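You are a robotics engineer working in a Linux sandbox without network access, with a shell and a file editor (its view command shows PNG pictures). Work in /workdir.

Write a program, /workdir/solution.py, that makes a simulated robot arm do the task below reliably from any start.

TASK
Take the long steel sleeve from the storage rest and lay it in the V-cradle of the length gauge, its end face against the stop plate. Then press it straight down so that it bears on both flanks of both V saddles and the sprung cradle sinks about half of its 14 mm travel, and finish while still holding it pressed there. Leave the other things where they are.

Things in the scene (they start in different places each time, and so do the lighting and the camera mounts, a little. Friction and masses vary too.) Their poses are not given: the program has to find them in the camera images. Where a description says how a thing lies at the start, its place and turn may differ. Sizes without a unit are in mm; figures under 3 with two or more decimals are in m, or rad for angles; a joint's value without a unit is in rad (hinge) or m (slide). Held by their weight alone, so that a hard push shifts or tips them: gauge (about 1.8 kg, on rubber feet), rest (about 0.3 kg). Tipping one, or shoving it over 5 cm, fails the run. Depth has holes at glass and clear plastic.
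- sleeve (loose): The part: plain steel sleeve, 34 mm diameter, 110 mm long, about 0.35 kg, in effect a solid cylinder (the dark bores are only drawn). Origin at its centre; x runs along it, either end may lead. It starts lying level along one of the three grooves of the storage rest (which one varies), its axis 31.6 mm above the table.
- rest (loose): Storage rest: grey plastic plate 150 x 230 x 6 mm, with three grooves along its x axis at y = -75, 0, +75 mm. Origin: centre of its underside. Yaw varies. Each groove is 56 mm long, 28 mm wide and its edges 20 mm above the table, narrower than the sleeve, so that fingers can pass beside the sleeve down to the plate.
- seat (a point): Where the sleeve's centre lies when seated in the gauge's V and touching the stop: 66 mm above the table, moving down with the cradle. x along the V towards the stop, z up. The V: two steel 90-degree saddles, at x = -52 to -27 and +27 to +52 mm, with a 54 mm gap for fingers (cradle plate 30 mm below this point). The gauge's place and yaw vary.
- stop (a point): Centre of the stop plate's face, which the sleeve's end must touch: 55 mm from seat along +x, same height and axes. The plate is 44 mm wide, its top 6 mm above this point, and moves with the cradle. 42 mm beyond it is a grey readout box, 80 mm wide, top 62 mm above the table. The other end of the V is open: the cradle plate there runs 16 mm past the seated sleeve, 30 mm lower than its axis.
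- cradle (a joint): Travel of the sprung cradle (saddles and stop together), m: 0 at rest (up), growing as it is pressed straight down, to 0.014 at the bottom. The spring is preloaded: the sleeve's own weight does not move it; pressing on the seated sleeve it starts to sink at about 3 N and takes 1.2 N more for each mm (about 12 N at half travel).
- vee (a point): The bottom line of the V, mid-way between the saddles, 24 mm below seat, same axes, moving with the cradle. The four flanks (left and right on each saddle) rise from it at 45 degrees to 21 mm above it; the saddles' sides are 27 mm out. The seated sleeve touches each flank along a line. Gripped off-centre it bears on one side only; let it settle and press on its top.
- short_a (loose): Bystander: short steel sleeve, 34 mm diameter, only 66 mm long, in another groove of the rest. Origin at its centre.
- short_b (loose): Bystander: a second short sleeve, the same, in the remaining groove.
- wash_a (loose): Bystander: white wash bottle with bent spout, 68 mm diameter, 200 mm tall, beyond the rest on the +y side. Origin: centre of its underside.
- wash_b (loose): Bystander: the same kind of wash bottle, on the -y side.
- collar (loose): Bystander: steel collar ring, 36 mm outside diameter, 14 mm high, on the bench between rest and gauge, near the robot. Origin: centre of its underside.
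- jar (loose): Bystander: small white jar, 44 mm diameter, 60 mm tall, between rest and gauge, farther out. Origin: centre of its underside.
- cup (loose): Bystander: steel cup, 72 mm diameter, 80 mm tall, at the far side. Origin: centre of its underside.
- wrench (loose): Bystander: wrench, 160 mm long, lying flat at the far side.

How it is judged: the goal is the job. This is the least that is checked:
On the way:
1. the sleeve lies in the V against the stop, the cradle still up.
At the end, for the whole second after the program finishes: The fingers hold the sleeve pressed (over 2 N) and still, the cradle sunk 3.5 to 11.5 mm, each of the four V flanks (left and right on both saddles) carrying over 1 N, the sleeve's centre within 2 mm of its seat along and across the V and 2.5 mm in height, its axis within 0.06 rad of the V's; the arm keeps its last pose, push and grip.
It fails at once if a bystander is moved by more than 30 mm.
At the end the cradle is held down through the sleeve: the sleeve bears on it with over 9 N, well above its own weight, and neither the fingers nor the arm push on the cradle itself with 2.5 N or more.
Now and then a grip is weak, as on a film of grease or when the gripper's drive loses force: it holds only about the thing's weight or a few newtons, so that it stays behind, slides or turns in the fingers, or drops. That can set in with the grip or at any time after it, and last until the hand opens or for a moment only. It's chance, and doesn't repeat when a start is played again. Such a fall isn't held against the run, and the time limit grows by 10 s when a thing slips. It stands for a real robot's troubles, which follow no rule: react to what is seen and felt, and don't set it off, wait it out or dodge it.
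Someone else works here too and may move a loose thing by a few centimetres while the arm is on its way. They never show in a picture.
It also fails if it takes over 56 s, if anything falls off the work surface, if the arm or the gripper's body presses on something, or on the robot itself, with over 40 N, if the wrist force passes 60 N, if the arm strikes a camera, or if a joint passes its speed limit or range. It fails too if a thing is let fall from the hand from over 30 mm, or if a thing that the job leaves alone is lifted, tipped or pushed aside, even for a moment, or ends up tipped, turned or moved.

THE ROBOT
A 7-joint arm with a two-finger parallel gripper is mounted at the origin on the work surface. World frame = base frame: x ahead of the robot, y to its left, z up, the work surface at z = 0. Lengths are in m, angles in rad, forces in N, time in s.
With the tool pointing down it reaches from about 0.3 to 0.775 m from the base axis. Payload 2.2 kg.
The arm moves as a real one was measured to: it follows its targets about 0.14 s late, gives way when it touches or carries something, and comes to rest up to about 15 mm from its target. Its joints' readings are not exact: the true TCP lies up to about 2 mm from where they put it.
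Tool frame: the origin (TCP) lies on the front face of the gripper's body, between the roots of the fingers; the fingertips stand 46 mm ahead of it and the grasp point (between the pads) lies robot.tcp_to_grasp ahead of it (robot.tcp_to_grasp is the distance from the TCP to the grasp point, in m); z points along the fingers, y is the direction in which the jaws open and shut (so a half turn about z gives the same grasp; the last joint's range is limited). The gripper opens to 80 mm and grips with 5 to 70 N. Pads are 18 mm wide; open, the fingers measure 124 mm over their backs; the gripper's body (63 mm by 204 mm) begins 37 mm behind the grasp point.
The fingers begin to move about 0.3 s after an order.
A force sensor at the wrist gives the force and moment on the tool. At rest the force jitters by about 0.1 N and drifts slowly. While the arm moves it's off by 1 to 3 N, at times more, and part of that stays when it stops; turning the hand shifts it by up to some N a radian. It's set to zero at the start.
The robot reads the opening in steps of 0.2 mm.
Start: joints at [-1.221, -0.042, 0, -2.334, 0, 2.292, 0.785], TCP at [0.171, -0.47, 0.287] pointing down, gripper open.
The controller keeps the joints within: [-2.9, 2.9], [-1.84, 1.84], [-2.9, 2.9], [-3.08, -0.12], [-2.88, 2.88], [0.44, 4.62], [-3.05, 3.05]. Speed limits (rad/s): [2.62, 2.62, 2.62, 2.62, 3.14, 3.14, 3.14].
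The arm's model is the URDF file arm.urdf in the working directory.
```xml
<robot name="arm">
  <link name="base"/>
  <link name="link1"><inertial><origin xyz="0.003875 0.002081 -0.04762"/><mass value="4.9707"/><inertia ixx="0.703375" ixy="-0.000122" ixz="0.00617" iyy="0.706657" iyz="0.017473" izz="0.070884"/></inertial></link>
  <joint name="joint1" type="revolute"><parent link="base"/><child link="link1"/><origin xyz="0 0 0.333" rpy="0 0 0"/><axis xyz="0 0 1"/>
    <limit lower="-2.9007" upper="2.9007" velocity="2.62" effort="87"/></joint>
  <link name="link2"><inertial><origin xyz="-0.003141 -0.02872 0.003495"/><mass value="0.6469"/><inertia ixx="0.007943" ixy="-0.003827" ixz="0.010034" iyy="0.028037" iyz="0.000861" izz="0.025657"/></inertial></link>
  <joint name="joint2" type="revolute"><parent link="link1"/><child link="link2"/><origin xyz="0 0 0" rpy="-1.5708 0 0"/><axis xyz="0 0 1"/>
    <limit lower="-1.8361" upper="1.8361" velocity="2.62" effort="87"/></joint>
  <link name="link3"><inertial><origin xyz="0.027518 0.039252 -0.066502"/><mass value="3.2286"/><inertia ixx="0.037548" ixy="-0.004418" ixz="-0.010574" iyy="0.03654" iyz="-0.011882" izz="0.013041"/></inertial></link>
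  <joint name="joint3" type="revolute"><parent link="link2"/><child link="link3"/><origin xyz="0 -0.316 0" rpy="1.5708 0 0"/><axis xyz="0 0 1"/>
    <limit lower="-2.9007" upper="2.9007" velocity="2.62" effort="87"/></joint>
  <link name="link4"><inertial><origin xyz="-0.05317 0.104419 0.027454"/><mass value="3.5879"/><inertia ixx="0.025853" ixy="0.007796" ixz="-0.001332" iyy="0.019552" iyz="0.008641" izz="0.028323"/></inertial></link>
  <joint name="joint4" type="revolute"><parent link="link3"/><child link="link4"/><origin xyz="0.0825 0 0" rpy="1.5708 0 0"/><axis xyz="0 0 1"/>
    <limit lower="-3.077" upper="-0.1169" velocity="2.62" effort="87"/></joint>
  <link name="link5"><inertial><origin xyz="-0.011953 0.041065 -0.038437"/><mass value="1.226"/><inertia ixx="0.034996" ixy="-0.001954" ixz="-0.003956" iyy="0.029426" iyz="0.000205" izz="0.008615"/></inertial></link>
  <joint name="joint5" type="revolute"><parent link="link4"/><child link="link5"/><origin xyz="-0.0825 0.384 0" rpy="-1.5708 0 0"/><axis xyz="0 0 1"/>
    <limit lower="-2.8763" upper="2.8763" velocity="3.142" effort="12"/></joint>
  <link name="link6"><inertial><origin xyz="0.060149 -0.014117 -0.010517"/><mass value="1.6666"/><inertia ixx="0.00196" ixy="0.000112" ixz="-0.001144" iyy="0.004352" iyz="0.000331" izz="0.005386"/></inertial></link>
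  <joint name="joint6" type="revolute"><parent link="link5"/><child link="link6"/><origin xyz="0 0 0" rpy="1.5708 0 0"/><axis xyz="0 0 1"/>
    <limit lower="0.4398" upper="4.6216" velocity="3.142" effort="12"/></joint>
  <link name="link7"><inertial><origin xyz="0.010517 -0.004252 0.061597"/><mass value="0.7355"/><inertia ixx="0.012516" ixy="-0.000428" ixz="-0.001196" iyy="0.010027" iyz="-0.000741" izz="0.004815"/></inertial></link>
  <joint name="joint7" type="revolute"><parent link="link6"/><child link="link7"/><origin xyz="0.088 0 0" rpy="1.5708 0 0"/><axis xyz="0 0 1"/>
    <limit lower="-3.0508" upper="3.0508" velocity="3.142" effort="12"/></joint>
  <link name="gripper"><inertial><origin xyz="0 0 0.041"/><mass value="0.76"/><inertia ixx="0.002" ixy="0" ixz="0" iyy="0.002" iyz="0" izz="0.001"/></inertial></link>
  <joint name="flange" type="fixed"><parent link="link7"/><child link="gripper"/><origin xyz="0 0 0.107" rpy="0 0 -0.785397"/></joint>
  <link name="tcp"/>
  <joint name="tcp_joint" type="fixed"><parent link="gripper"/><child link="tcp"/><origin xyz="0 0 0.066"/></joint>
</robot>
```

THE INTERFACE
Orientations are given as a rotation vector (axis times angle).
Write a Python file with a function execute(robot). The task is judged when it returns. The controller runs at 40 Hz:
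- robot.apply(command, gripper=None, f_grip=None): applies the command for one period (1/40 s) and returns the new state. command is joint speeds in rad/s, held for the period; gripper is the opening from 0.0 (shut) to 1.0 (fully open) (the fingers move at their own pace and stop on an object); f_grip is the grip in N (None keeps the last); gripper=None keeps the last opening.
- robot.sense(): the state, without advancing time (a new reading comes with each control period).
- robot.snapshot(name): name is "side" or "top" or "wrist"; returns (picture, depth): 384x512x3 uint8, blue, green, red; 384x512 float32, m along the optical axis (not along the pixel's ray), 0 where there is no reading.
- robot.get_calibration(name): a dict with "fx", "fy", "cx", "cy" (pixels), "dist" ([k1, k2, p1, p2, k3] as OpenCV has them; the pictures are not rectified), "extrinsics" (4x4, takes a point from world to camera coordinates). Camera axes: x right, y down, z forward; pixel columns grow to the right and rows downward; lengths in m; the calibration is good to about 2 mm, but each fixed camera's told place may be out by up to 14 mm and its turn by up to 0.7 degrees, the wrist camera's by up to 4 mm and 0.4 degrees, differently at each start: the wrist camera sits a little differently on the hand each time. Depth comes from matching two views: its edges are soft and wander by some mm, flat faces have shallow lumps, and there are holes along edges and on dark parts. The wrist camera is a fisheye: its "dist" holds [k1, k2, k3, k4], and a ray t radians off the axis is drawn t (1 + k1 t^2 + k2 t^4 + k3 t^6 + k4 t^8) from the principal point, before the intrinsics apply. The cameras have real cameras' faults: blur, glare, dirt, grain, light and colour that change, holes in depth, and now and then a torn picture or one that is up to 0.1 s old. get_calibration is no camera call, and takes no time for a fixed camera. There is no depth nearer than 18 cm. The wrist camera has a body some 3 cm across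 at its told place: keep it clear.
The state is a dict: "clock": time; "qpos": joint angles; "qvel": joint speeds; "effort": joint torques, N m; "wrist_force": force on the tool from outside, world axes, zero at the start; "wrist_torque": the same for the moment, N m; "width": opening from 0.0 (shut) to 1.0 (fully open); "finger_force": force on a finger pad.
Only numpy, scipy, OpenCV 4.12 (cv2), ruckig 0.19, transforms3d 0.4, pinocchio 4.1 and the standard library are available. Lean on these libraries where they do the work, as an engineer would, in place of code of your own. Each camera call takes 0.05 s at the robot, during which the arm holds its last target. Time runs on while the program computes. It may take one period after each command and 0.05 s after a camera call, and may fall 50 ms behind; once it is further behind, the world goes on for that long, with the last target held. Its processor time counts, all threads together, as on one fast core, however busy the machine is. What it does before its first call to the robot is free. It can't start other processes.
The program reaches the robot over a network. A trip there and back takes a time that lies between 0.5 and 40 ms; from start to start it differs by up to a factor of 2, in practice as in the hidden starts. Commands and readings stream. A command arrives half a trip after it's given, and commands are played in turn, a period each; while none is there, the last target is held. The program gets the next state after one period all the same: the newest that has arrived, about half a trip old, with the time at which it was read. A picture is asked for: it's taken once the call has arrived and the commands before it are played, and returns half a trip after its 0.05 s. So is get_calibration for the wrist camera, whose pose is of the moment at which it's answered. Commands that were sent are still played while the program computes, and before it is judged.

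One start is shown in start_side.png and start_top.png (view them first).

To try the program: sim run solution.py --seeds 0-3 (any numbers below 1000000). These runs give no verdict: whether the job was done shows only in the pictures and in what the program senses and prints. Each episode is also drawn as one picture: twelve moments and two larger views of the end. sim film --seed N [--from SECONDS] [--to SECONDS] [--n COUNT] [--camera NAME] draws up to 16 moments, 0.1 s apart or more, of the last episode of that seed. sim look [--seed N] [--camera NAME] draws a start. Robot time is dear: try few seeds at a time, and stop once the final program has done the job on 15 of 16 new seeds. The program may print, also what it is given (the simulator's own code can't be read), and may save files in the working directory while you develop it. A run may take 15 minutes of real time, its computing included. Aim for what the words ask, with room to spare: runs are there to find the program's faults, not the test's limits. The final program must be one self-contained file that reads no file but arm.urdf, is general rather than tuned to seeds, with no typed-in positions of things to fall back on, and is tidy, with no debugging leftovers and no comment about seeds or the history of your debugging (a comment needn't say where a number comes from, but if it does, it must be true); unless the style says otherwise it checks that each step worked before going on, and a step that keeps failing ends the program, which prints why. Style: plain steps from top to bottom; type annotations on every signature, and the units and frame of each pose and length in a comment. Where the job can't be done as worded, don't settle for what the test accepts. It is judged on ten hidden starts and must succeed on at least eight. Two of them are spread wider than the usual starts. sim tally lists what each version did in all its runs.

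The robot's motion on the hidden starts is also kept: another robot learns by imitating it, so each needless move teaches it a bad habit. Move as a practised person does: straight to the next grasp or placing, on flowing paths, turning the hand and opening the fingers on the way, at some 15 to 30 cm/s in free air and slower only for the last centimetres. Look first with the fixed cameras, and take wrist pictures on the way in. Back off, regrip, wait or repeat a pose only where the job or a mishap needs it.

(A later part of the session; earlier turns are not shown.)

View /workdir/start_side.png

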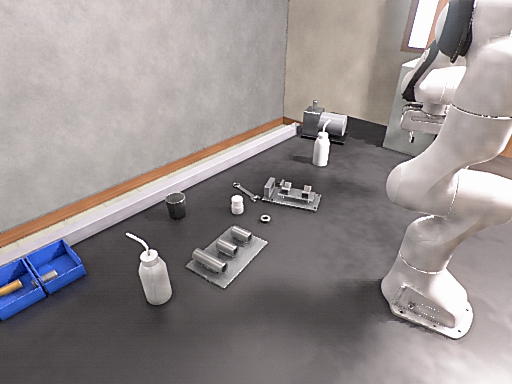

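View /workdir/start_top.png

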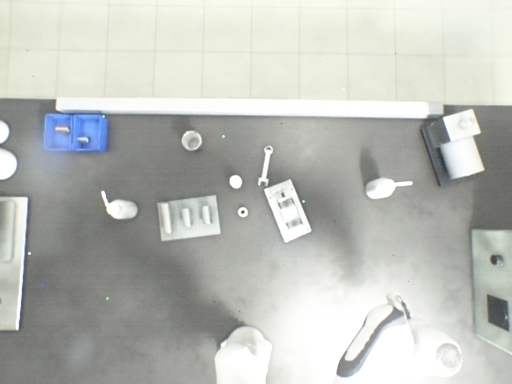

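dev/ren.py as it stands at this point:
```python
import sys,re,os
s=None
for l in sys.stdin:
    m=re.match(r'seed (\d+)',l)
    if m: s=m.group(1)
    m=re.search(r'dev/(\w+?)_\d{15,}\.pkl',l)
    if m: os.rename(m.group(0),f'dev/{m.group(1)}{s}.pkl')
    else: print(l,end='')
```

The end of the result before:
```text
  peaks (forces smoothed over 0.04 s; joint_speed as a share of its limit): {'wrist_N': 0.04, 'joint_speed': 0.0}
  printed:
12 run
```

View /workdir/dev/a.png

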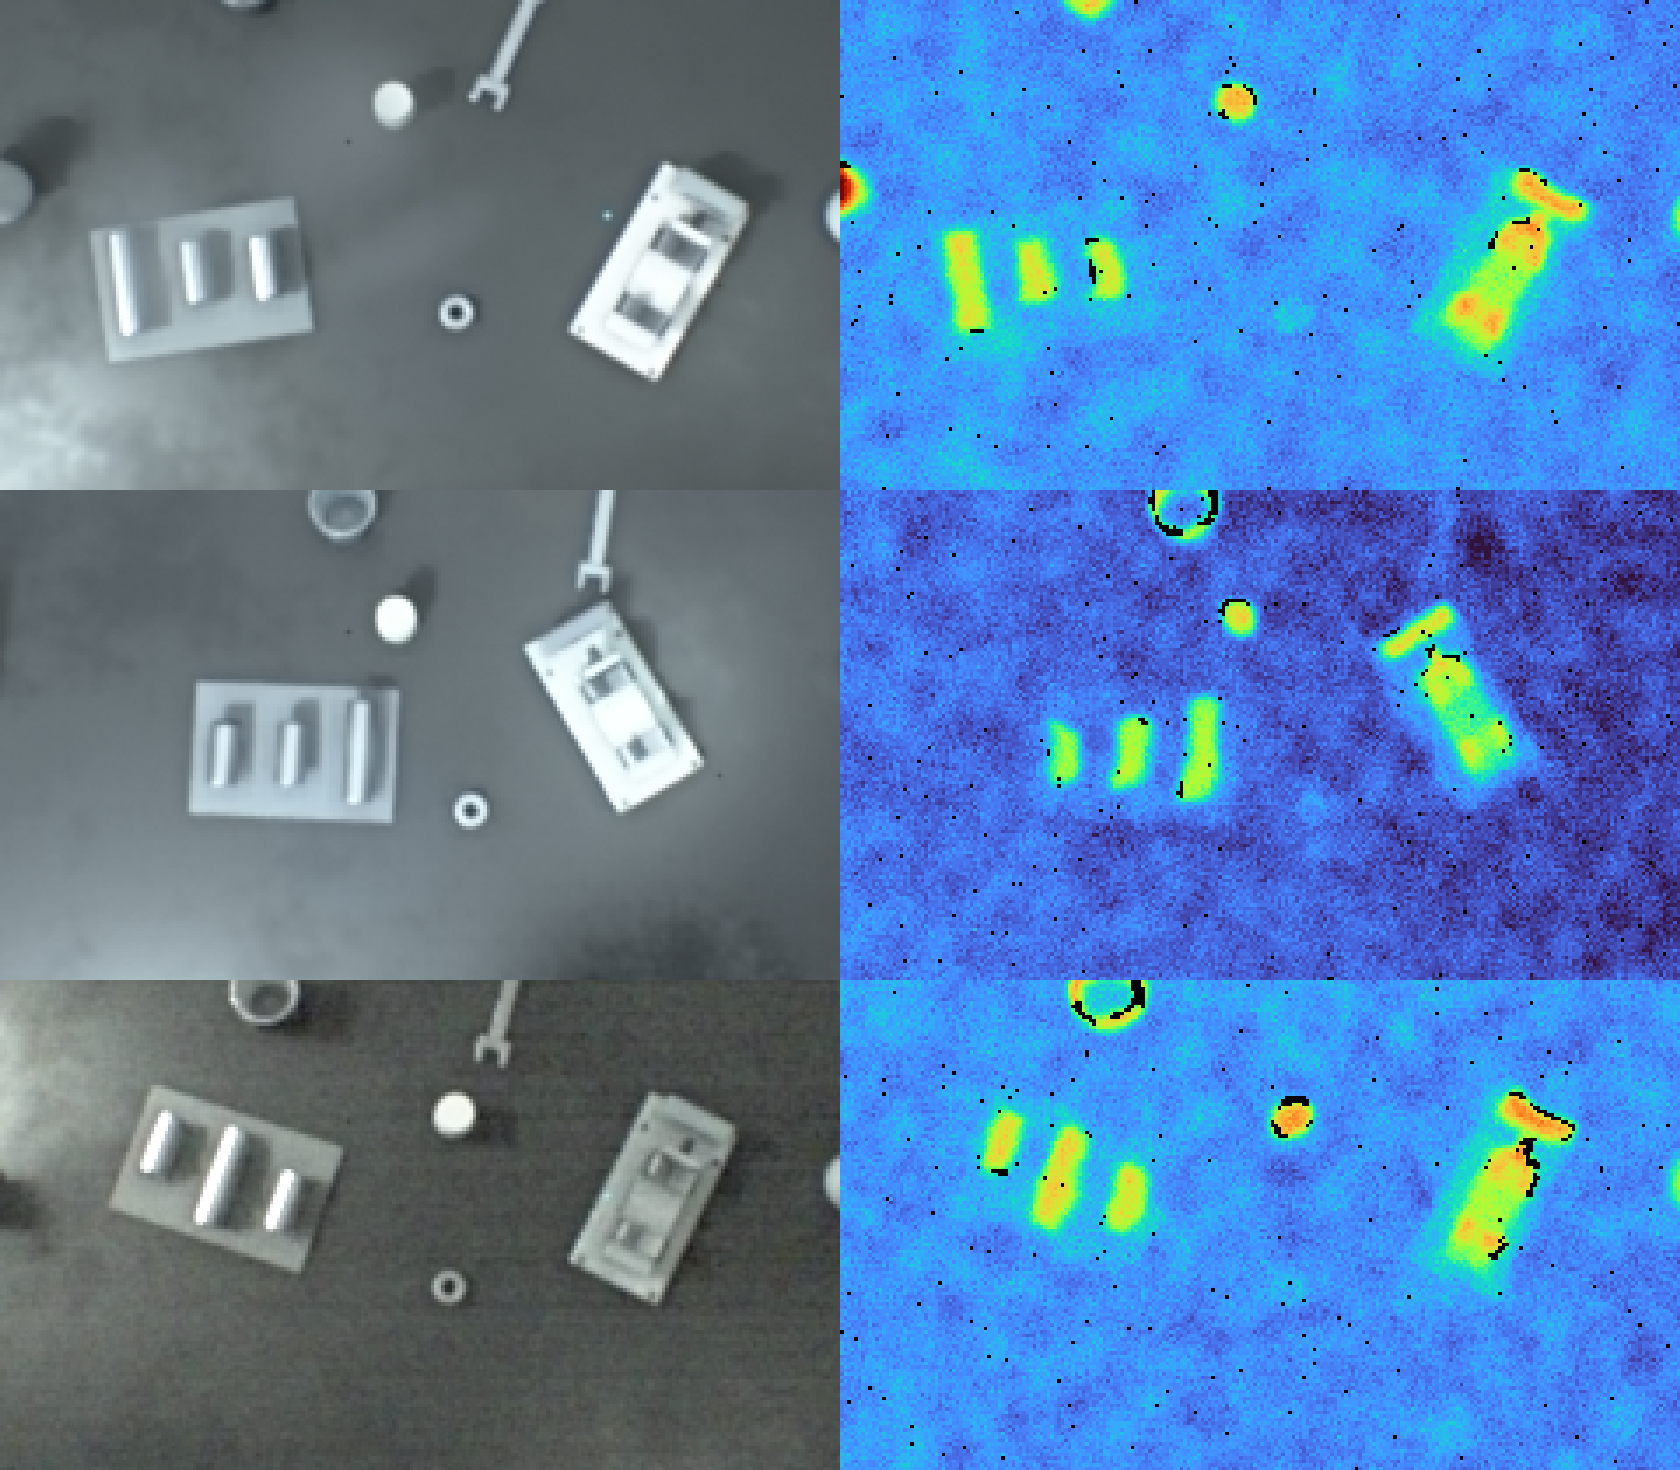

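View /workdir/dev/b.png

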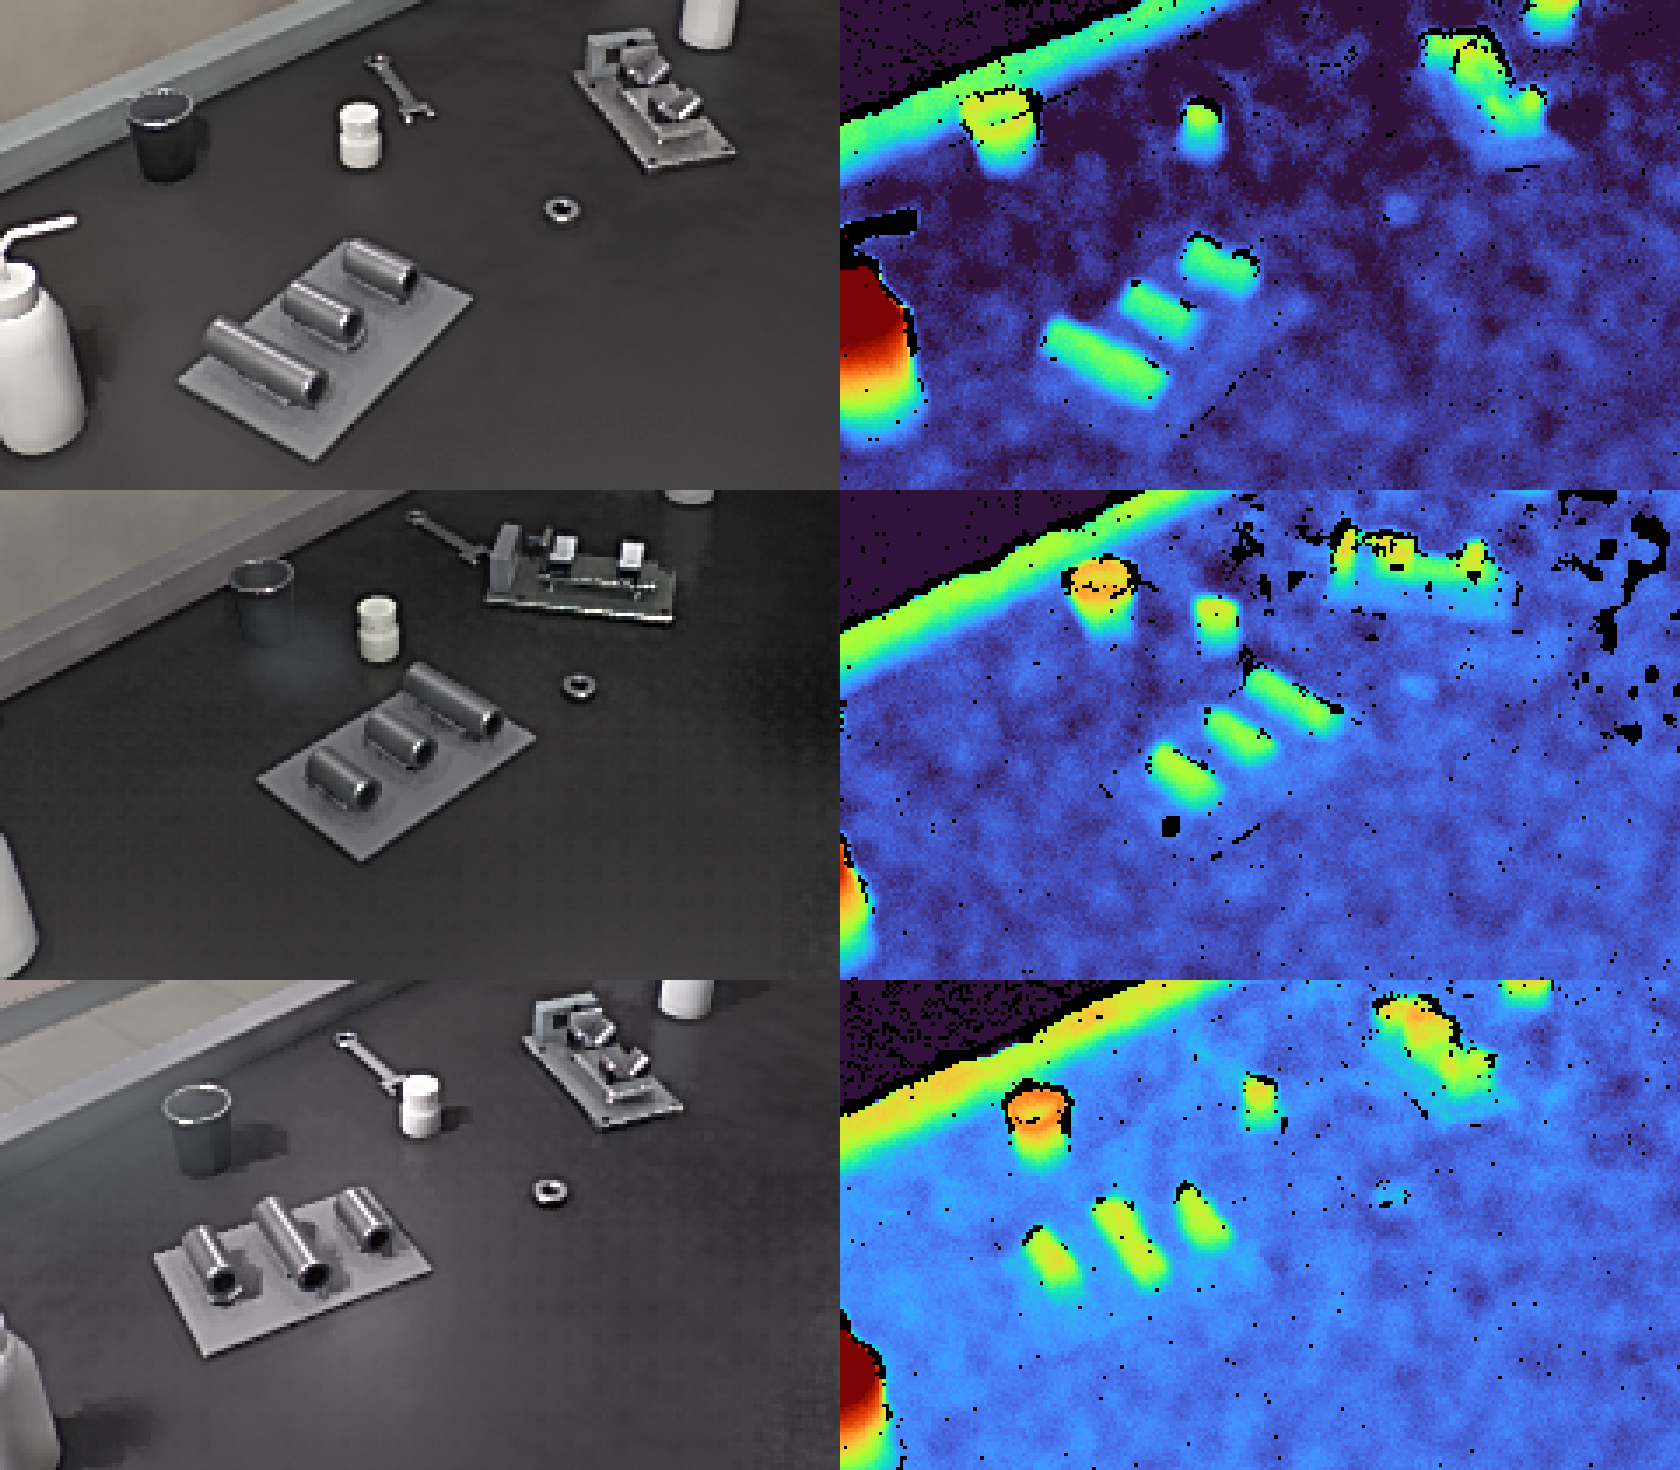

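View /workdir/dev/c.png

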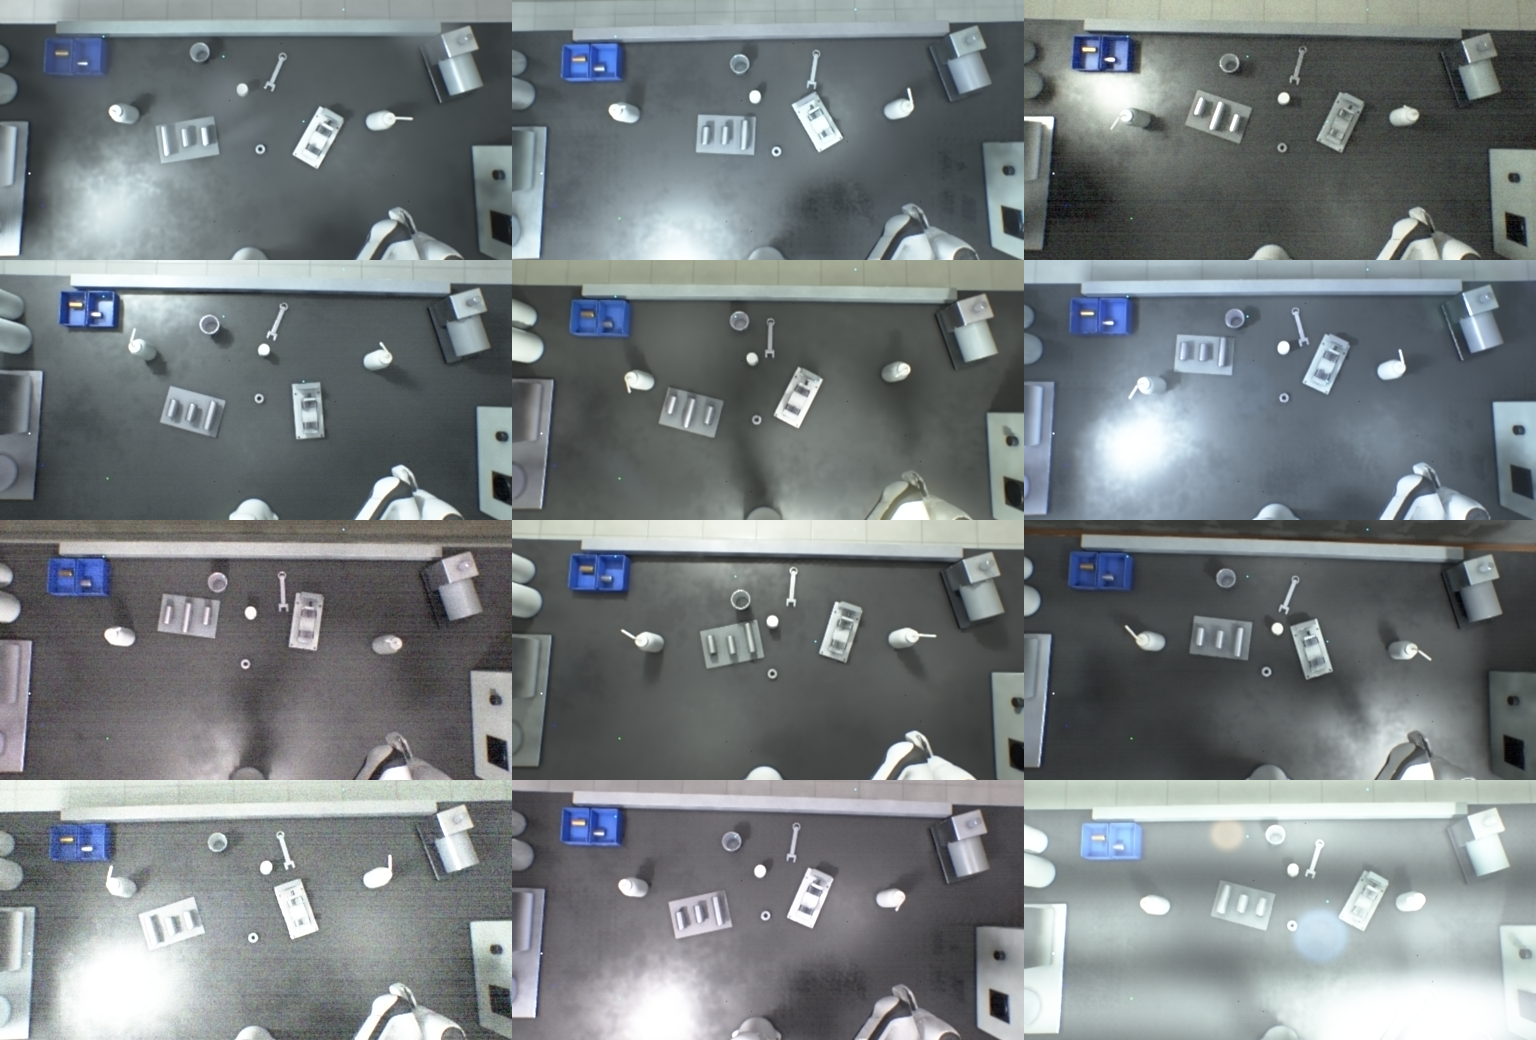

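```bash
cd /workdir; cat > dev/p1.py <<'E'
import numpy as np, pickle, time, cv2, pinocchio as pin
from ruckig import Ruckig, InputParameter, OutputParameter, Result
M=pin.buildModelFromUrdf('arm.urdf');D=M.createData();F=M.getFrameId('tcp')
def fk(q):
    pin.framesForwardKinematics(M,D,q);T=D.oMf[F].homogeneous.copy();return T
def ik(p,q):
    c,s=np.cos(p[3]),np.sin(p[3]);R=np.array([[c,s,0],[s,-c,0],[0,0,-1]]);q=q.copy()
    for i in range(3):
        T=fk(q);e=np.r_[p[:3]+[0,0,.0374]-T[:3,3],pin.log3(R@T[:3,:3].T),-q[2]]
        J=np.vstack([pin.computeFrameJacobian(M,D,q,F,pin.LOCAL_WORLD_ALIGNED),np.eye(7)[2]])
        q+=np.linalg.solve(J,e)
    return q
def cloud(dep,c):
    v,u=np.mgrid[:384,:512]
    K=np.array([[c['fx'],0,c['cx']],[0,c['fy'],c['cy']],[0,0,1]])
    p=np.stack([u,v],-1).reshape(-1,1,2).astype(float)
    n=cv2.undistortPoints(p,K,c['dist']).reshape(384,512,2)
    P=np.dstack([n*dep[...,None],dep]);T=np.linalg.inv(c['extrinsics'])
    return P@T[:3,:3].T+T[:3,3]
def execute(robot):
    im,dep=robot.snapshot('top');P=cloud(dep,robot.get_calibration('top'))
    m=(dep>0)&(P[...,0]>.3)&(P[...,0]<.8)&(abs(P[...,1])<.42)
    z=P[...,2]-np.median(P[m][:,2])
    n,l=cv2.connectedComponents((m&(z>.027)).astype(np.uint8));C=[]
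    for i in range(1,n):
        p=P[l==i][:,:2]
        if len(p)<50: continue
        w,v=np.linalg.eigh(np.cov(p.T));C.append((*p.mean(0),np.arctan(v[1,1]/v[0,1]),*np.sqrt(12*w),len(p)))
    g=max(C,key=lambda c:c[5]);sl=min(C,key=lambda c:abs(c[3]-.034)+abs(c[4]-.11));print(g,sl)
    cal=robot.get_calibration('wrist');s=robot.sense();q=s['qpos'].copy();T=fk(q)
    out=dict(cal=cal,q0=q.copy(),log=[],pics=[],g=g,sl=sl)
    out['pics'].append((robot.snapshot('wrist'),q.copy(),cal))
    o=Ruckig(4,.025);I=InputParameter(4);O=OutputParameter(4)
    I.current_position=[*(T[:3,3]-[0,0,.0374]),np.arctan2(T[1,0],T[0,0])]
    I.max_velocity=[.25,.25,.2,1];I.max_acceleration=[.7,.7,.7,3];I.max_jerk=[4,4,4,20]
    def go(p,w=20):
        nonlocal q
        I.target_position=list(p)
        while w:
            r=o.update(I,O);O.pass_to_input(I)
            q2=ik(np.array(O.new_position),q);s=robot.apply((q2-q)*40);q=q2
            out['log'].append((np.array(O.new_position),q,s))
            if r==Result.Finished:w-=1
        out['pics'].append((robot.snapshot('wrist'),robot.sense()['qpos'],robot.get_calibration('wrist')))
    go([g[0]-.02,g[1],.21,g[2]]);go([g[0]-.02,g[1],.12,g[2]])
    go([sl[0],sl[1],.19,sl[2]]);go([sl[0],sl[1],.09,sl[2]])
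    I.max_velocity=[.015,.015,.015,1]
    go([sl[0],sl[1],.11,sl[2]],5);go([sl[0]+.02,sl[1],.11,sl[2]],5);go([sl[0]+.02,sl[1]-.02,.11,sl[2]],5)
    fn='dev/w_%d.pkl'%(time.time_ns()); print(fn)
    pickle.dump(out,open(fn,'wb'))
E
sim run dev/p1.py --seeds 0-2 | python3 dev/ren.py
cat > dev/v1.py <<'E'
import sys;sys.path.insert(0,'dev')
from v import *;from p1 import fk,pin
np.set_printoptions(precision=4,suppress=True,linewidth=150)
rows=[]
for s in range(3):
    d=pickle.load(open(f'dev/w{s}.pkl','rb'))
    rows.append(np.hstack([d['pics'][i][0][0] for i in (0,1,4)]))
    for p in d['pics'][:4]: print((np.linalg.inv(fk(p[1]))@np.linalg.inv(p[2]['extrinsics']))[:3].ravel())
cv2.imwrite('dev/a.png',np.vstack(rows))
rows=[]
for s in range(3):
    d=pickle.load(open(f'dev/w{s}.pkl','rb'));r=[]
    for i in (1,3):
        (im,dep),q,c=d['pics'][i];r+=[x[110:270,180:330] for x in (im,hc(cloud(dep,c)[...,2],dep))]
    rows.append(cv2.resize(np.hstack(r),None,fx=3,fy=3,interpolation=0))
cv2.imwrite('dev/b.png',np.vstack(rows))
for p,q,s in d['log'][::8]:
    T=fk(s['qpos']);print('%.2f'%s['clock'],p,((T[:3,3]+T[:3,2]*.0374-p[:3])*1e3).round(1),((s['qpos']-q)*1e3).round(1),s['wrist_force'].round(1))
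E
python3 dev/v1.py; python3 -c "import matplotlib"
```

View /workdir/dev/a.png

View /workdir/dev/b.png

```text
seed 0: ran (14.97 s)
  peaks (forces smoothed over 0.04 s; joint_speed as a share of its limit): {'wrist_N': 1.44, 'joint_speed': 0.24}
  printed:
    (np.float64(0.4976857812134205), np.float64(-0.2695859339835691), np.float64(-0.5521896036081267), np.float64(0.06302869673259878), np.float64(0.1991757844103789), 727) (np.float64(0.4867656444143982), np.float64(0.31652947625355055), np.float64(0.17175619476077064), np.float64(0.0340899779012974), np.float64(0.1066054279653972), 247)
seed 1: ran (14.19 s)
  peaks (forces smoothed over 0.04 s; joint_speed as a share of its limit): {'wrist_N': 1.43, 'joint_speed': 0.3}
  printed:
    (np.float64(0.5260970210918374), np.float64(-0.20051946833454226), np.float64(0.48885977666622815), np.float64(0.05660064277946138), np.float64(0.13384248644531324), 496) (np.float64(0.4910895548175697), np.float64(0.08985724832606873), np.float64(-0.111505813895836), np.float64(0.03445738072283448), np.float64(0.11071087560691859), 249)
seed 2: ran (14.93 s, 0.06 s of it while the program computed)
  peaks (forces smoothed over 0.04 s; joint_speed as a share of its limit): {'wrist_N': 1.35, 'joint_speed': 0.22}; upsets: ['gauge was moved 19 mm at 2.1 s']
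  printed:
    (np.float64(0.5747310427381045), np.float64(-0.2667572766171835), np.float64(-0.4458033604989735), np.float64(0.06154346724517631), np.float64(0.1933178084170324), 626) (np.float64(0.5723153779276277), np.float64(0.22263150888504868), np.float64(-0.27863721718001755), np.float64(0.036408269501366206), np.float64(0.10619803198653548), 264)
seed 0 drawn, picture: /workdir/pics/film_17_0.png
seed 1 drawn, picture: /workdir/pics/film_17_1.png
seed 2 drawn, picture: /workdir/pics/film_17_2.png
3 run
[-0.0003 -0.9263 -0.3767  0.0832  1.     -0.0006  0.0005 -0.0134 -0.0007 -0.3767  0.9263 -0.0449]
[-0.0003 -0.9263 -0.3767  0.0832  1.     -0.0005  0.0005 -0.0134 -0.0007 -0.3767  0.9263 -0.0449]
[-0.0003 -0.9263 -0.3767  0.0832  1.     -0.0005  0.0005 -0.0134 -0.0007 -0.3767  0.9263 -0.0449]
[-0.0003 -0.9263 -0.3767  0.0832  1.     -0.0005  0.0005 -0.0134 -0.0007 -0.3767  0.9263 -0.0449]
[-0.0003 -0.9263 -0.3767  0.0832  1.     -0.0006  0.0005 -0.0134 -0.0007 -0.3767  0.9263 -0.0449]
[-0.0003 -0.9263 -0.3767  0.0832  1.     -0.0006  0.0005 -0.0134 -0.0007 -0.3767  0.9263 -0.0449]
[-0.0003 -0.9263 -0.3767  0.0832  1.     -0.0005  0.0005 -0.0134 -0.0007 -0.3767  0.9263 -0.0449]
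[-0.0003 -0.9263 -0.3767  0.0832  1.     -0.0005  0.0005 -0.0134 -0.0007 -0.3767  0.9263 -0.0449]
[-0.0003 -0.9263 -0.3767  0.0832  1.     -0.0006  0.0005 -0.0134 -0.0007 -0.3767  0.9263 -0.0449]
[-0.0003 -0.9263 -0.3767  0.0832  1.     -0.0005  0.0005 -0.0134 -0.0007 -0.3767  0.9263 -0.0449]
[-0.0003 -0.9263 -0.3767  0.0832  1.     -0.0005  0.0005 -0.0134 -0.0007 -0.3767  0.9263 -0.0449]
[-0.0003 -0.9263 -0.3767  0.0832  1.     -0.0005  0.0005 -0.0134 -0.0007 -0.3767  0.9263 -0.0449]
0.19 [ 0.1714 -0.4697  0.2496 -1.2209] [-0.  0.  0.] [-0.1  0.3  0.1  0.6  0.  -1.2  0. ] [ 0.2  0.  -0. ]
0.39 [ 0.1789 -0.4623  0.2465 -1.1861] [-7.1 -6.8  2.8] [-18.6   7.2   0.4  17.3   0.  -11.8  15.3] [-0.5 -0.4 -0.1]
0.59 [ 0.2119 -0.4399  0.2423 -1.0996] [-26.1 -18.8   1.7] [-66.1  21.4   2.   33.8   0.  -24.9   7.4] [-1.1 -0.3  0.7]
0.79 [ 0.2611 -0.4163  0.2382 -1.012 ] [-33.6 -19.2   0.5] [-84.1   5.7   5.3  12.3   0.  -21.9 -16.6] [-0.5 -1.1  1.5]
0.99 [ 0.3111 -0.3927  0.2341 -0.9244] [-33.5 -13.9   3.7] [-77.7 -25.8   6.8 -18.    0.  -17.5 -23.9] [0.8 1.4 1.9]
1.19 [ 0.3611 -0.3692  0.23   -0.8368] [-37.6  -8.6   4.2] [-73.2 -56.7   7.  -57.3   0.   -4.6 -21.6] [-1.9 -1.   0.9]
1.39 [ 0.4111 -0.3456  0.2259 -0.7492] [-40.7  -8.    4.8] [-70.2 -73.8   7.  -81.1   0.    4.4 -18.5] [ 0.7 -1.1 -2.2]
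1.59 [ 0.4611 -0.322   0.2217 -0.6616] [-41.5  -9.2   4.8] [-65.8 -82.8   7.  -99.6   0.   19.4 -13.9] [0.5 3.5 0.1]
1.79 [ 0.5106 -0.2985  0.2176 -0.574 ] [-40.9 -10.4   4. ] [ -59.8  -89.2    7.  -119.1    0.    42.1   -6.5] [-0.2  0.6 -1. ]
1.99 [ 0.5456 -0.2756  0.2135 -0.4869] [-29.1  -9.7   3. ] [-44.  -67.1   7.  -94.5   0.   40.7  19.3] [-1.4  2.  -1.1]
2.19 [ 0.5547 -0.2668  0.21   -0.446 ] [-7.8  1.6 -0.4] [-10.2 -24.9   7.  -41.4   0.   27.   31.3] [ 1.   3.  -0.1]
2.39 [ 0.5547 -0.2668  0.21   -0.4458] [-1.2  5.  -4.3] [ -0.1  -5.9   6.6 -23.4   0.   25.4  20.1] [-0.1  1.  -0.2]
2.59 [ 0.5547 -0.2668  0.21   -0.4458] [-1.1  4.1 -3.6] [ -0.1  -5.6   5.4 -21.1   0.   23.6  16. ] [ 0.1  1.1 -0.1]
2.84 [ 0.5547 -0.2668  0.2097 -0.4458] [-1.   4.1 -3.2] [ -0.1  -6.    5.3 -20.4   0.   22.6  15.6] [ 0.2  0.9 -0.2]
3.04 [ 0.5547 -0.2668  0.1968 -0.4458] [-1.1  4.1  9. ] [ -0.1 -24.    5.3 -12.3   0.   -4.7  15.6] [0.5 0.6 0.9]
3.24 [ 0.5547 -0.2668  0.1614 -0.4458] [-1.5  4.3 30.2] [ -0.1 -56.4   5.3   2.6   0.  -62.4  15.5] [ 0.4 -0.4  0.6]
3.44 [ 0.5547 -0.2668  0.1288 -0.4458] [-0.7  4.  25.2] [ -0.1 -48.7   5.3   0.3   0.  -56.   15.5] [-0.3  1.8  1.2]
3.64 [ 0.5547 -0.2668  0.12   -0.4458] [-1.1  4.2  0.4] [ -0.1  -3.2   5.3  -0.3   0.  -16.   15.5] [-0.2 -0.3 -0.3]
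3.84 [ 0.5547 -0.2668  0.12   -0.4458] [-1.3  4.3 -6.2] [-0.1  9.5  5.3  0.   0.  -4.7 15.4] [-0.1  1.1  0.4]
4.04 [ 0.5547 -0.2668  0.12   -0.4458] [-0.9  4.1 -5.9] [-0.1  9.5  5.3  0.8  0.  -4.2 15.4] [0.1 0.9 0.2]
4.29 [ 0.555  -0.2665  0.1203 -0.4444] [-1.1  3.8 -6.1] [-0.7  9.8  5.3  0.4  0.  -3.4 16.1] [0.2 1.1 0. ]
4.49 [ 0.5564 -0.2536  0.1257 -0.4306] [ -2.1  -9.  -11.1] [-20.2  29.8   5.3  18.1   0.   -0.2   5.8] [-0.6  1.2  0.4]
4.69 [ 0.5579 -0.2144  0.1317 -0.4165] [  2.8 -34.8 -13.6] [-56.9  66.5   5.3  70.1   0.  -10.9 -40.5] [ 0.1 -0.9  1.6]
4.89 [ 0.5594 -0.1645  0.1378 -0.4024] [  8.4 -40.6 -14.2] [-66.7  80.1   5.7  90.    0.  -21.2 -63.6] [ 0.4 -0.9  0.2]
5.09 [ 0.5608 -0.1145  0.1438 -0.3883] [  9.8 -34.6 -12.8] [-60.4  71.1   5.9  77.8   0.  -21.3 -61.6] [ 0.8  0.1 -2.8]
5.29 [ 0.5623 -0.0645  0.1499 -0.3742] [  8.2 -33.1 -11.7] [-61.5  58.3   6.   59.1   0.  -16.  -63.1] [-0.4  2.  -1.5]
5.49 [ 0.5637 -0.0145  0.1559 -0.3601] [  7.1 -33.5 -11.4] [-64.6  47.6   6.1  41.2   0.   -5.6 -65.5] [-1.2  1.6 -0.5]
5.69 [ 0.5652  0.0355  0.162  -0.346 ] [  7.1 -33.2 -11.7] [-65.1  38.2   6.1  23.1   0.   10.9 -65.6] [ 1.3  1.4 -1. ]
5.89 [ 0.5667  0.0855  0.168  -0.3319] [  4.6 -32.7 -13. ] [-64.1  24.5   6.1  -4.4   0.   32.2 -64.6] [ 1.4 -1.3  0.3]
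6.09 [ 0.5681  0.1355  0.174  -0.3178] [ -0.1 -33.3 -13.2] [-62.5   5.    6.2 -35.1   0.   44.8 -62.9] [-1.9  0.1  0.1]
6.29 [ 0.5696  0.1844  0.1801 -0.3037] [ -3.8 -33.5  -8.3] [-58.9 -21.8   6.2 -61.2   0.   46.8 -59.2] [ 0.6  0.9 -0.3]
6.49 [ 0.5711  0.2161  0.1861 -0.2896] [ -7.3 -20.8  -3. ] [-34.6 -35.4   6.2 -66.6   0.   41.5 -36.1] [0.7 2.3 1.1]
6.69 [ 0.5723  0.2226  0.19   -0.2786] [-7.2 -3.4 -1.6] [ -7.2 -22.5   6.2 -42.4   0.   29.9 -13.3] [ 0.   2.3 -1. ]
6.89 [ 0.5723  0.2226  0.19   -0.2786] [-4.4 -1.3 -1. ] [ -4.9 -14.1   5.4 -27.3   0.   22.4 -13.3] [0.5 1.2 0.6]
7.09 [ 0.5723  0.2226  0.19   -0.2786] [-4.2 -1.4 -1.6] [ -4.9 -12.4   5.2 -26.2   0.   22.2 -13.3] [-0.1  1.2 -0.1]
7.35 [ 0.5723  0.2226  0.1893 -0.2786] [-4.2 -1.4 -0.9] [ -4.9 -13.4   5.2 -25.8   0.   20.8 -13.3] [-0.1  1.2  0.1]
7.55 [ 0.5723  0.2226  0.1733 -0.2786] [-4.6 -1.5 12.9] [ -4.9 -35.6   5.2 -18.5   0.  -12.4 -13.3] [0.5 1.  1. ]
7.75 [ 0.5723  0.2226  0.1361 -0.2786] [-4.8 -1.6 31.9] [ -4.9 -67.2   5.2  -9.2   0.  -62.9 -13.3] [-0.   1.1 -0.4]
7.95 [ 0.5723  0.2226  0.1014 -0.2786] [-3.6 -1.1 26.8] [ -4.9 -58.3   5.2 -10.2   0.  -55.8 -13.3] [-1.3  0.6 -0.4]
8.15 [ 0.5723  0.2226  0.0901 -0.2786] [-5.5 -1.7  2.2] [ -4.9 -13.4   5.2 -12.6   0.  -14.3 -13.3] [ 0.2  0.1 -0.5]
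8.35 [ 0.5723  0.2226  0.09   -0.2786] [-6.1 -2.  -6. ] [ -4.9   2.3   5.2 -12.    0.   -0.5 -13.3] [-0.1  1.4 -0.1]
8.55 [ 0.5723  0.2226  0.09   -0.2786] [-3.8 -1.1 -4.1] [ -4.9   2.3   5.2  -6.9   0.   -0.5 -13.3] [ 0.4  1.3 -0.3]
8.80 [ 0.5723  0.2226  0.0901 -0.2786] [-3.5 -1.  -3.9] [ -4.9   2.5   5.2  -6.2   0.   -0.3 -13.3] [-0.1  1.1 -0.1]
9.00 [ 0.5723  0.2226  0.0928 -0.2786] [-3.3 -0.9 -6.5] [ -4.9   8.1   5.2  -5.    0.    4.6 -13.3] [-0.3  1.1 -0.1]
9.20 [ 0.5723  0.2226  0.0958 -0.2786] [-2.1 -0.4 -8.5] [ -4.9  14.2   5.2  -1.8   0.   10.  -13.3] [ 0.2  1.3 -0.6]
9.40 [ 0.5723  0.2226  0.0988 -0.2786] [ -0.8   0.1 -10.3] [ -4.9  20.1   5.2   1.7   0.   15.5 -13.3] [-0.   1.4  0.2]
9.60 [ 0.5723  0.2226  0.1018 -0.2786] [  0.2   0.5 -11.2] [ -4.9  23.2   5.2   3.    0.   21.  -13.3] [ 0.1  0.5 -0.3]
9.80 [ 0.5723  0.2226  0.1048 -0.2786] [  1.2   0.9 -11.2] [ -4.9  24.2   5.2   3.5   0.   26.1 -13.3] [ 0.2  0.8 -0.1]
10.00 [ 0.5723  0.2226  0.1078 -0.2786] [  1.6   1.  -11.2] [ -4.9  24.6   5.2   3.9   0.   27.1 -13.3] [-0.4  1.3  0.4]
10.20 [ 0.5723  0.2226  0.11   -0.2786] [  1.7   1.  -10.4] [ -4.9  23.1   5.2   4.1   0.   25.4 -13.3] [-0.3  0.7  0. ]
10.45 [ 0.5726  0.2226  0.11   -0.2786] [ 1.6  1.1 -8.5] [ -4.7  19.1   5.2   3.    0.   22.8 -13.1] [-0.   1.2 -0.1]
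10.65 [ 0.5755  0.2226  0.11   -0.2786] [-1.3  0.9 -8.5] [ -3.   12.6   4.9  -8.    0.   27.2 -11.4] [ 0.2  1.2 -0.4]
10.85 [ 0.5785  0.2226  0.11   -0.2786] [-3.   0.5 -7.3] [ -1.3   6.    3.6 -15.6   0.   28.1  -9.6] [-0.1  0.8  0. ]
11.05 [ 0.5815  0.2226  0.11   -0.2786] [-4.1  0.4 -5.3] [  0.5  -0.7   2.3 -20.7   0.   27.   -7.9] [-0.   1.3  0.4]
11.25 [ 0.5845  0.2226  0.11   -0.2786] [-5.2  0.2 -3.3] [  1.7  -7.5   1.5 -26.1   0.   26.   -6.2] [-0.5  1.3 -0.1]
11.45 [ 0.5875  0.2226  0.11   -0.2786] [-6.3 -0.1 -1.4] [  1.9 -14.2   1.4 -31.7   0.   25.2  -4.5] [-0.   1.1  0.2]
11.65 [ 0.5905  0.2226  0.11   -0.2786] [-7.2 -0.4  0.2] [  1.9 -19.8   1.4 -36.4   0.   24.7  -2.8] [-0.1  1.  -0.1]
11.85 [ 0.5923  0.2226  0.11   -0.2786] [-6.4 -0.5  0.3] [  1.4 -18.3   1.4 -33.3   0.   23.1  -1.8] [0.4 0.7 0.5]
12.11 [ 0.5923  0.222   0.11   -0.2786] [-4.8  0.3 -0.5] [  1.6 -12.5   1.4 -25.8   0.   21.2  -0.9] [ 0.1  1.3 -0.2]
12.31 [ 0.5923  0.2191  0.11   -0.2786] [-4.5  2.4 -0.6] [  4.6  -9.7   1.4 -21.1   0.   19.2   3.5] [ 0.3  1.2 -0. ]
12.51 [ 0.5923  0.2161  0.11   -0.2786] [-3.5  2.7 -0.6] [  4.6  -7.1   1.4 -16.7   0.   17.3   8. ] [ 0.3  0.5 -0. ]
12.71 [ 0.5923  0.2131  0.11   -0.2786] [-2.5  3.  -0.6] [  4.5  -4.7   1.4 -12.4   0.   15.5  12.4] [0.1 0.8 0.6]
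12.91 [ 0.5923  0.2101  0.11   -0.2786] [-1.6  3.6 -0.6] [ 4.9 -2.2  1.4 -8.1  0.  13.6 16.4] [-0.2  1.5 -0.1]
13.11 [ 0.5923  0.2071  0.11   -0.2786] [-0.7  4.1 -0.6] [ 5.   0.2  1.4 -3.9  0.  11.8 17.3] [0.5 1.2 0.1]
13.31 [ 0.5923  0.2041  0.11   -0.2786] [ 0.3  4.3 -0.6] [ 5.   2.6  1.4  0.3  0.  10.  17.4] [ 0.   1.8 -0.1]
13.51 [ 0.5923  0.2026  0.11   -0.2786] [ 1.2  3.2 -0.6] [ 2.8  3.7  1.4  2.2  0.   9.2 15.3] [0.1 1.4 0.2]
Traceback (most recent call last):
  File "<string>", line 1, in <module>
    import matplotlib
ModuleNotFoundError: No module named 'matplotlib'
```

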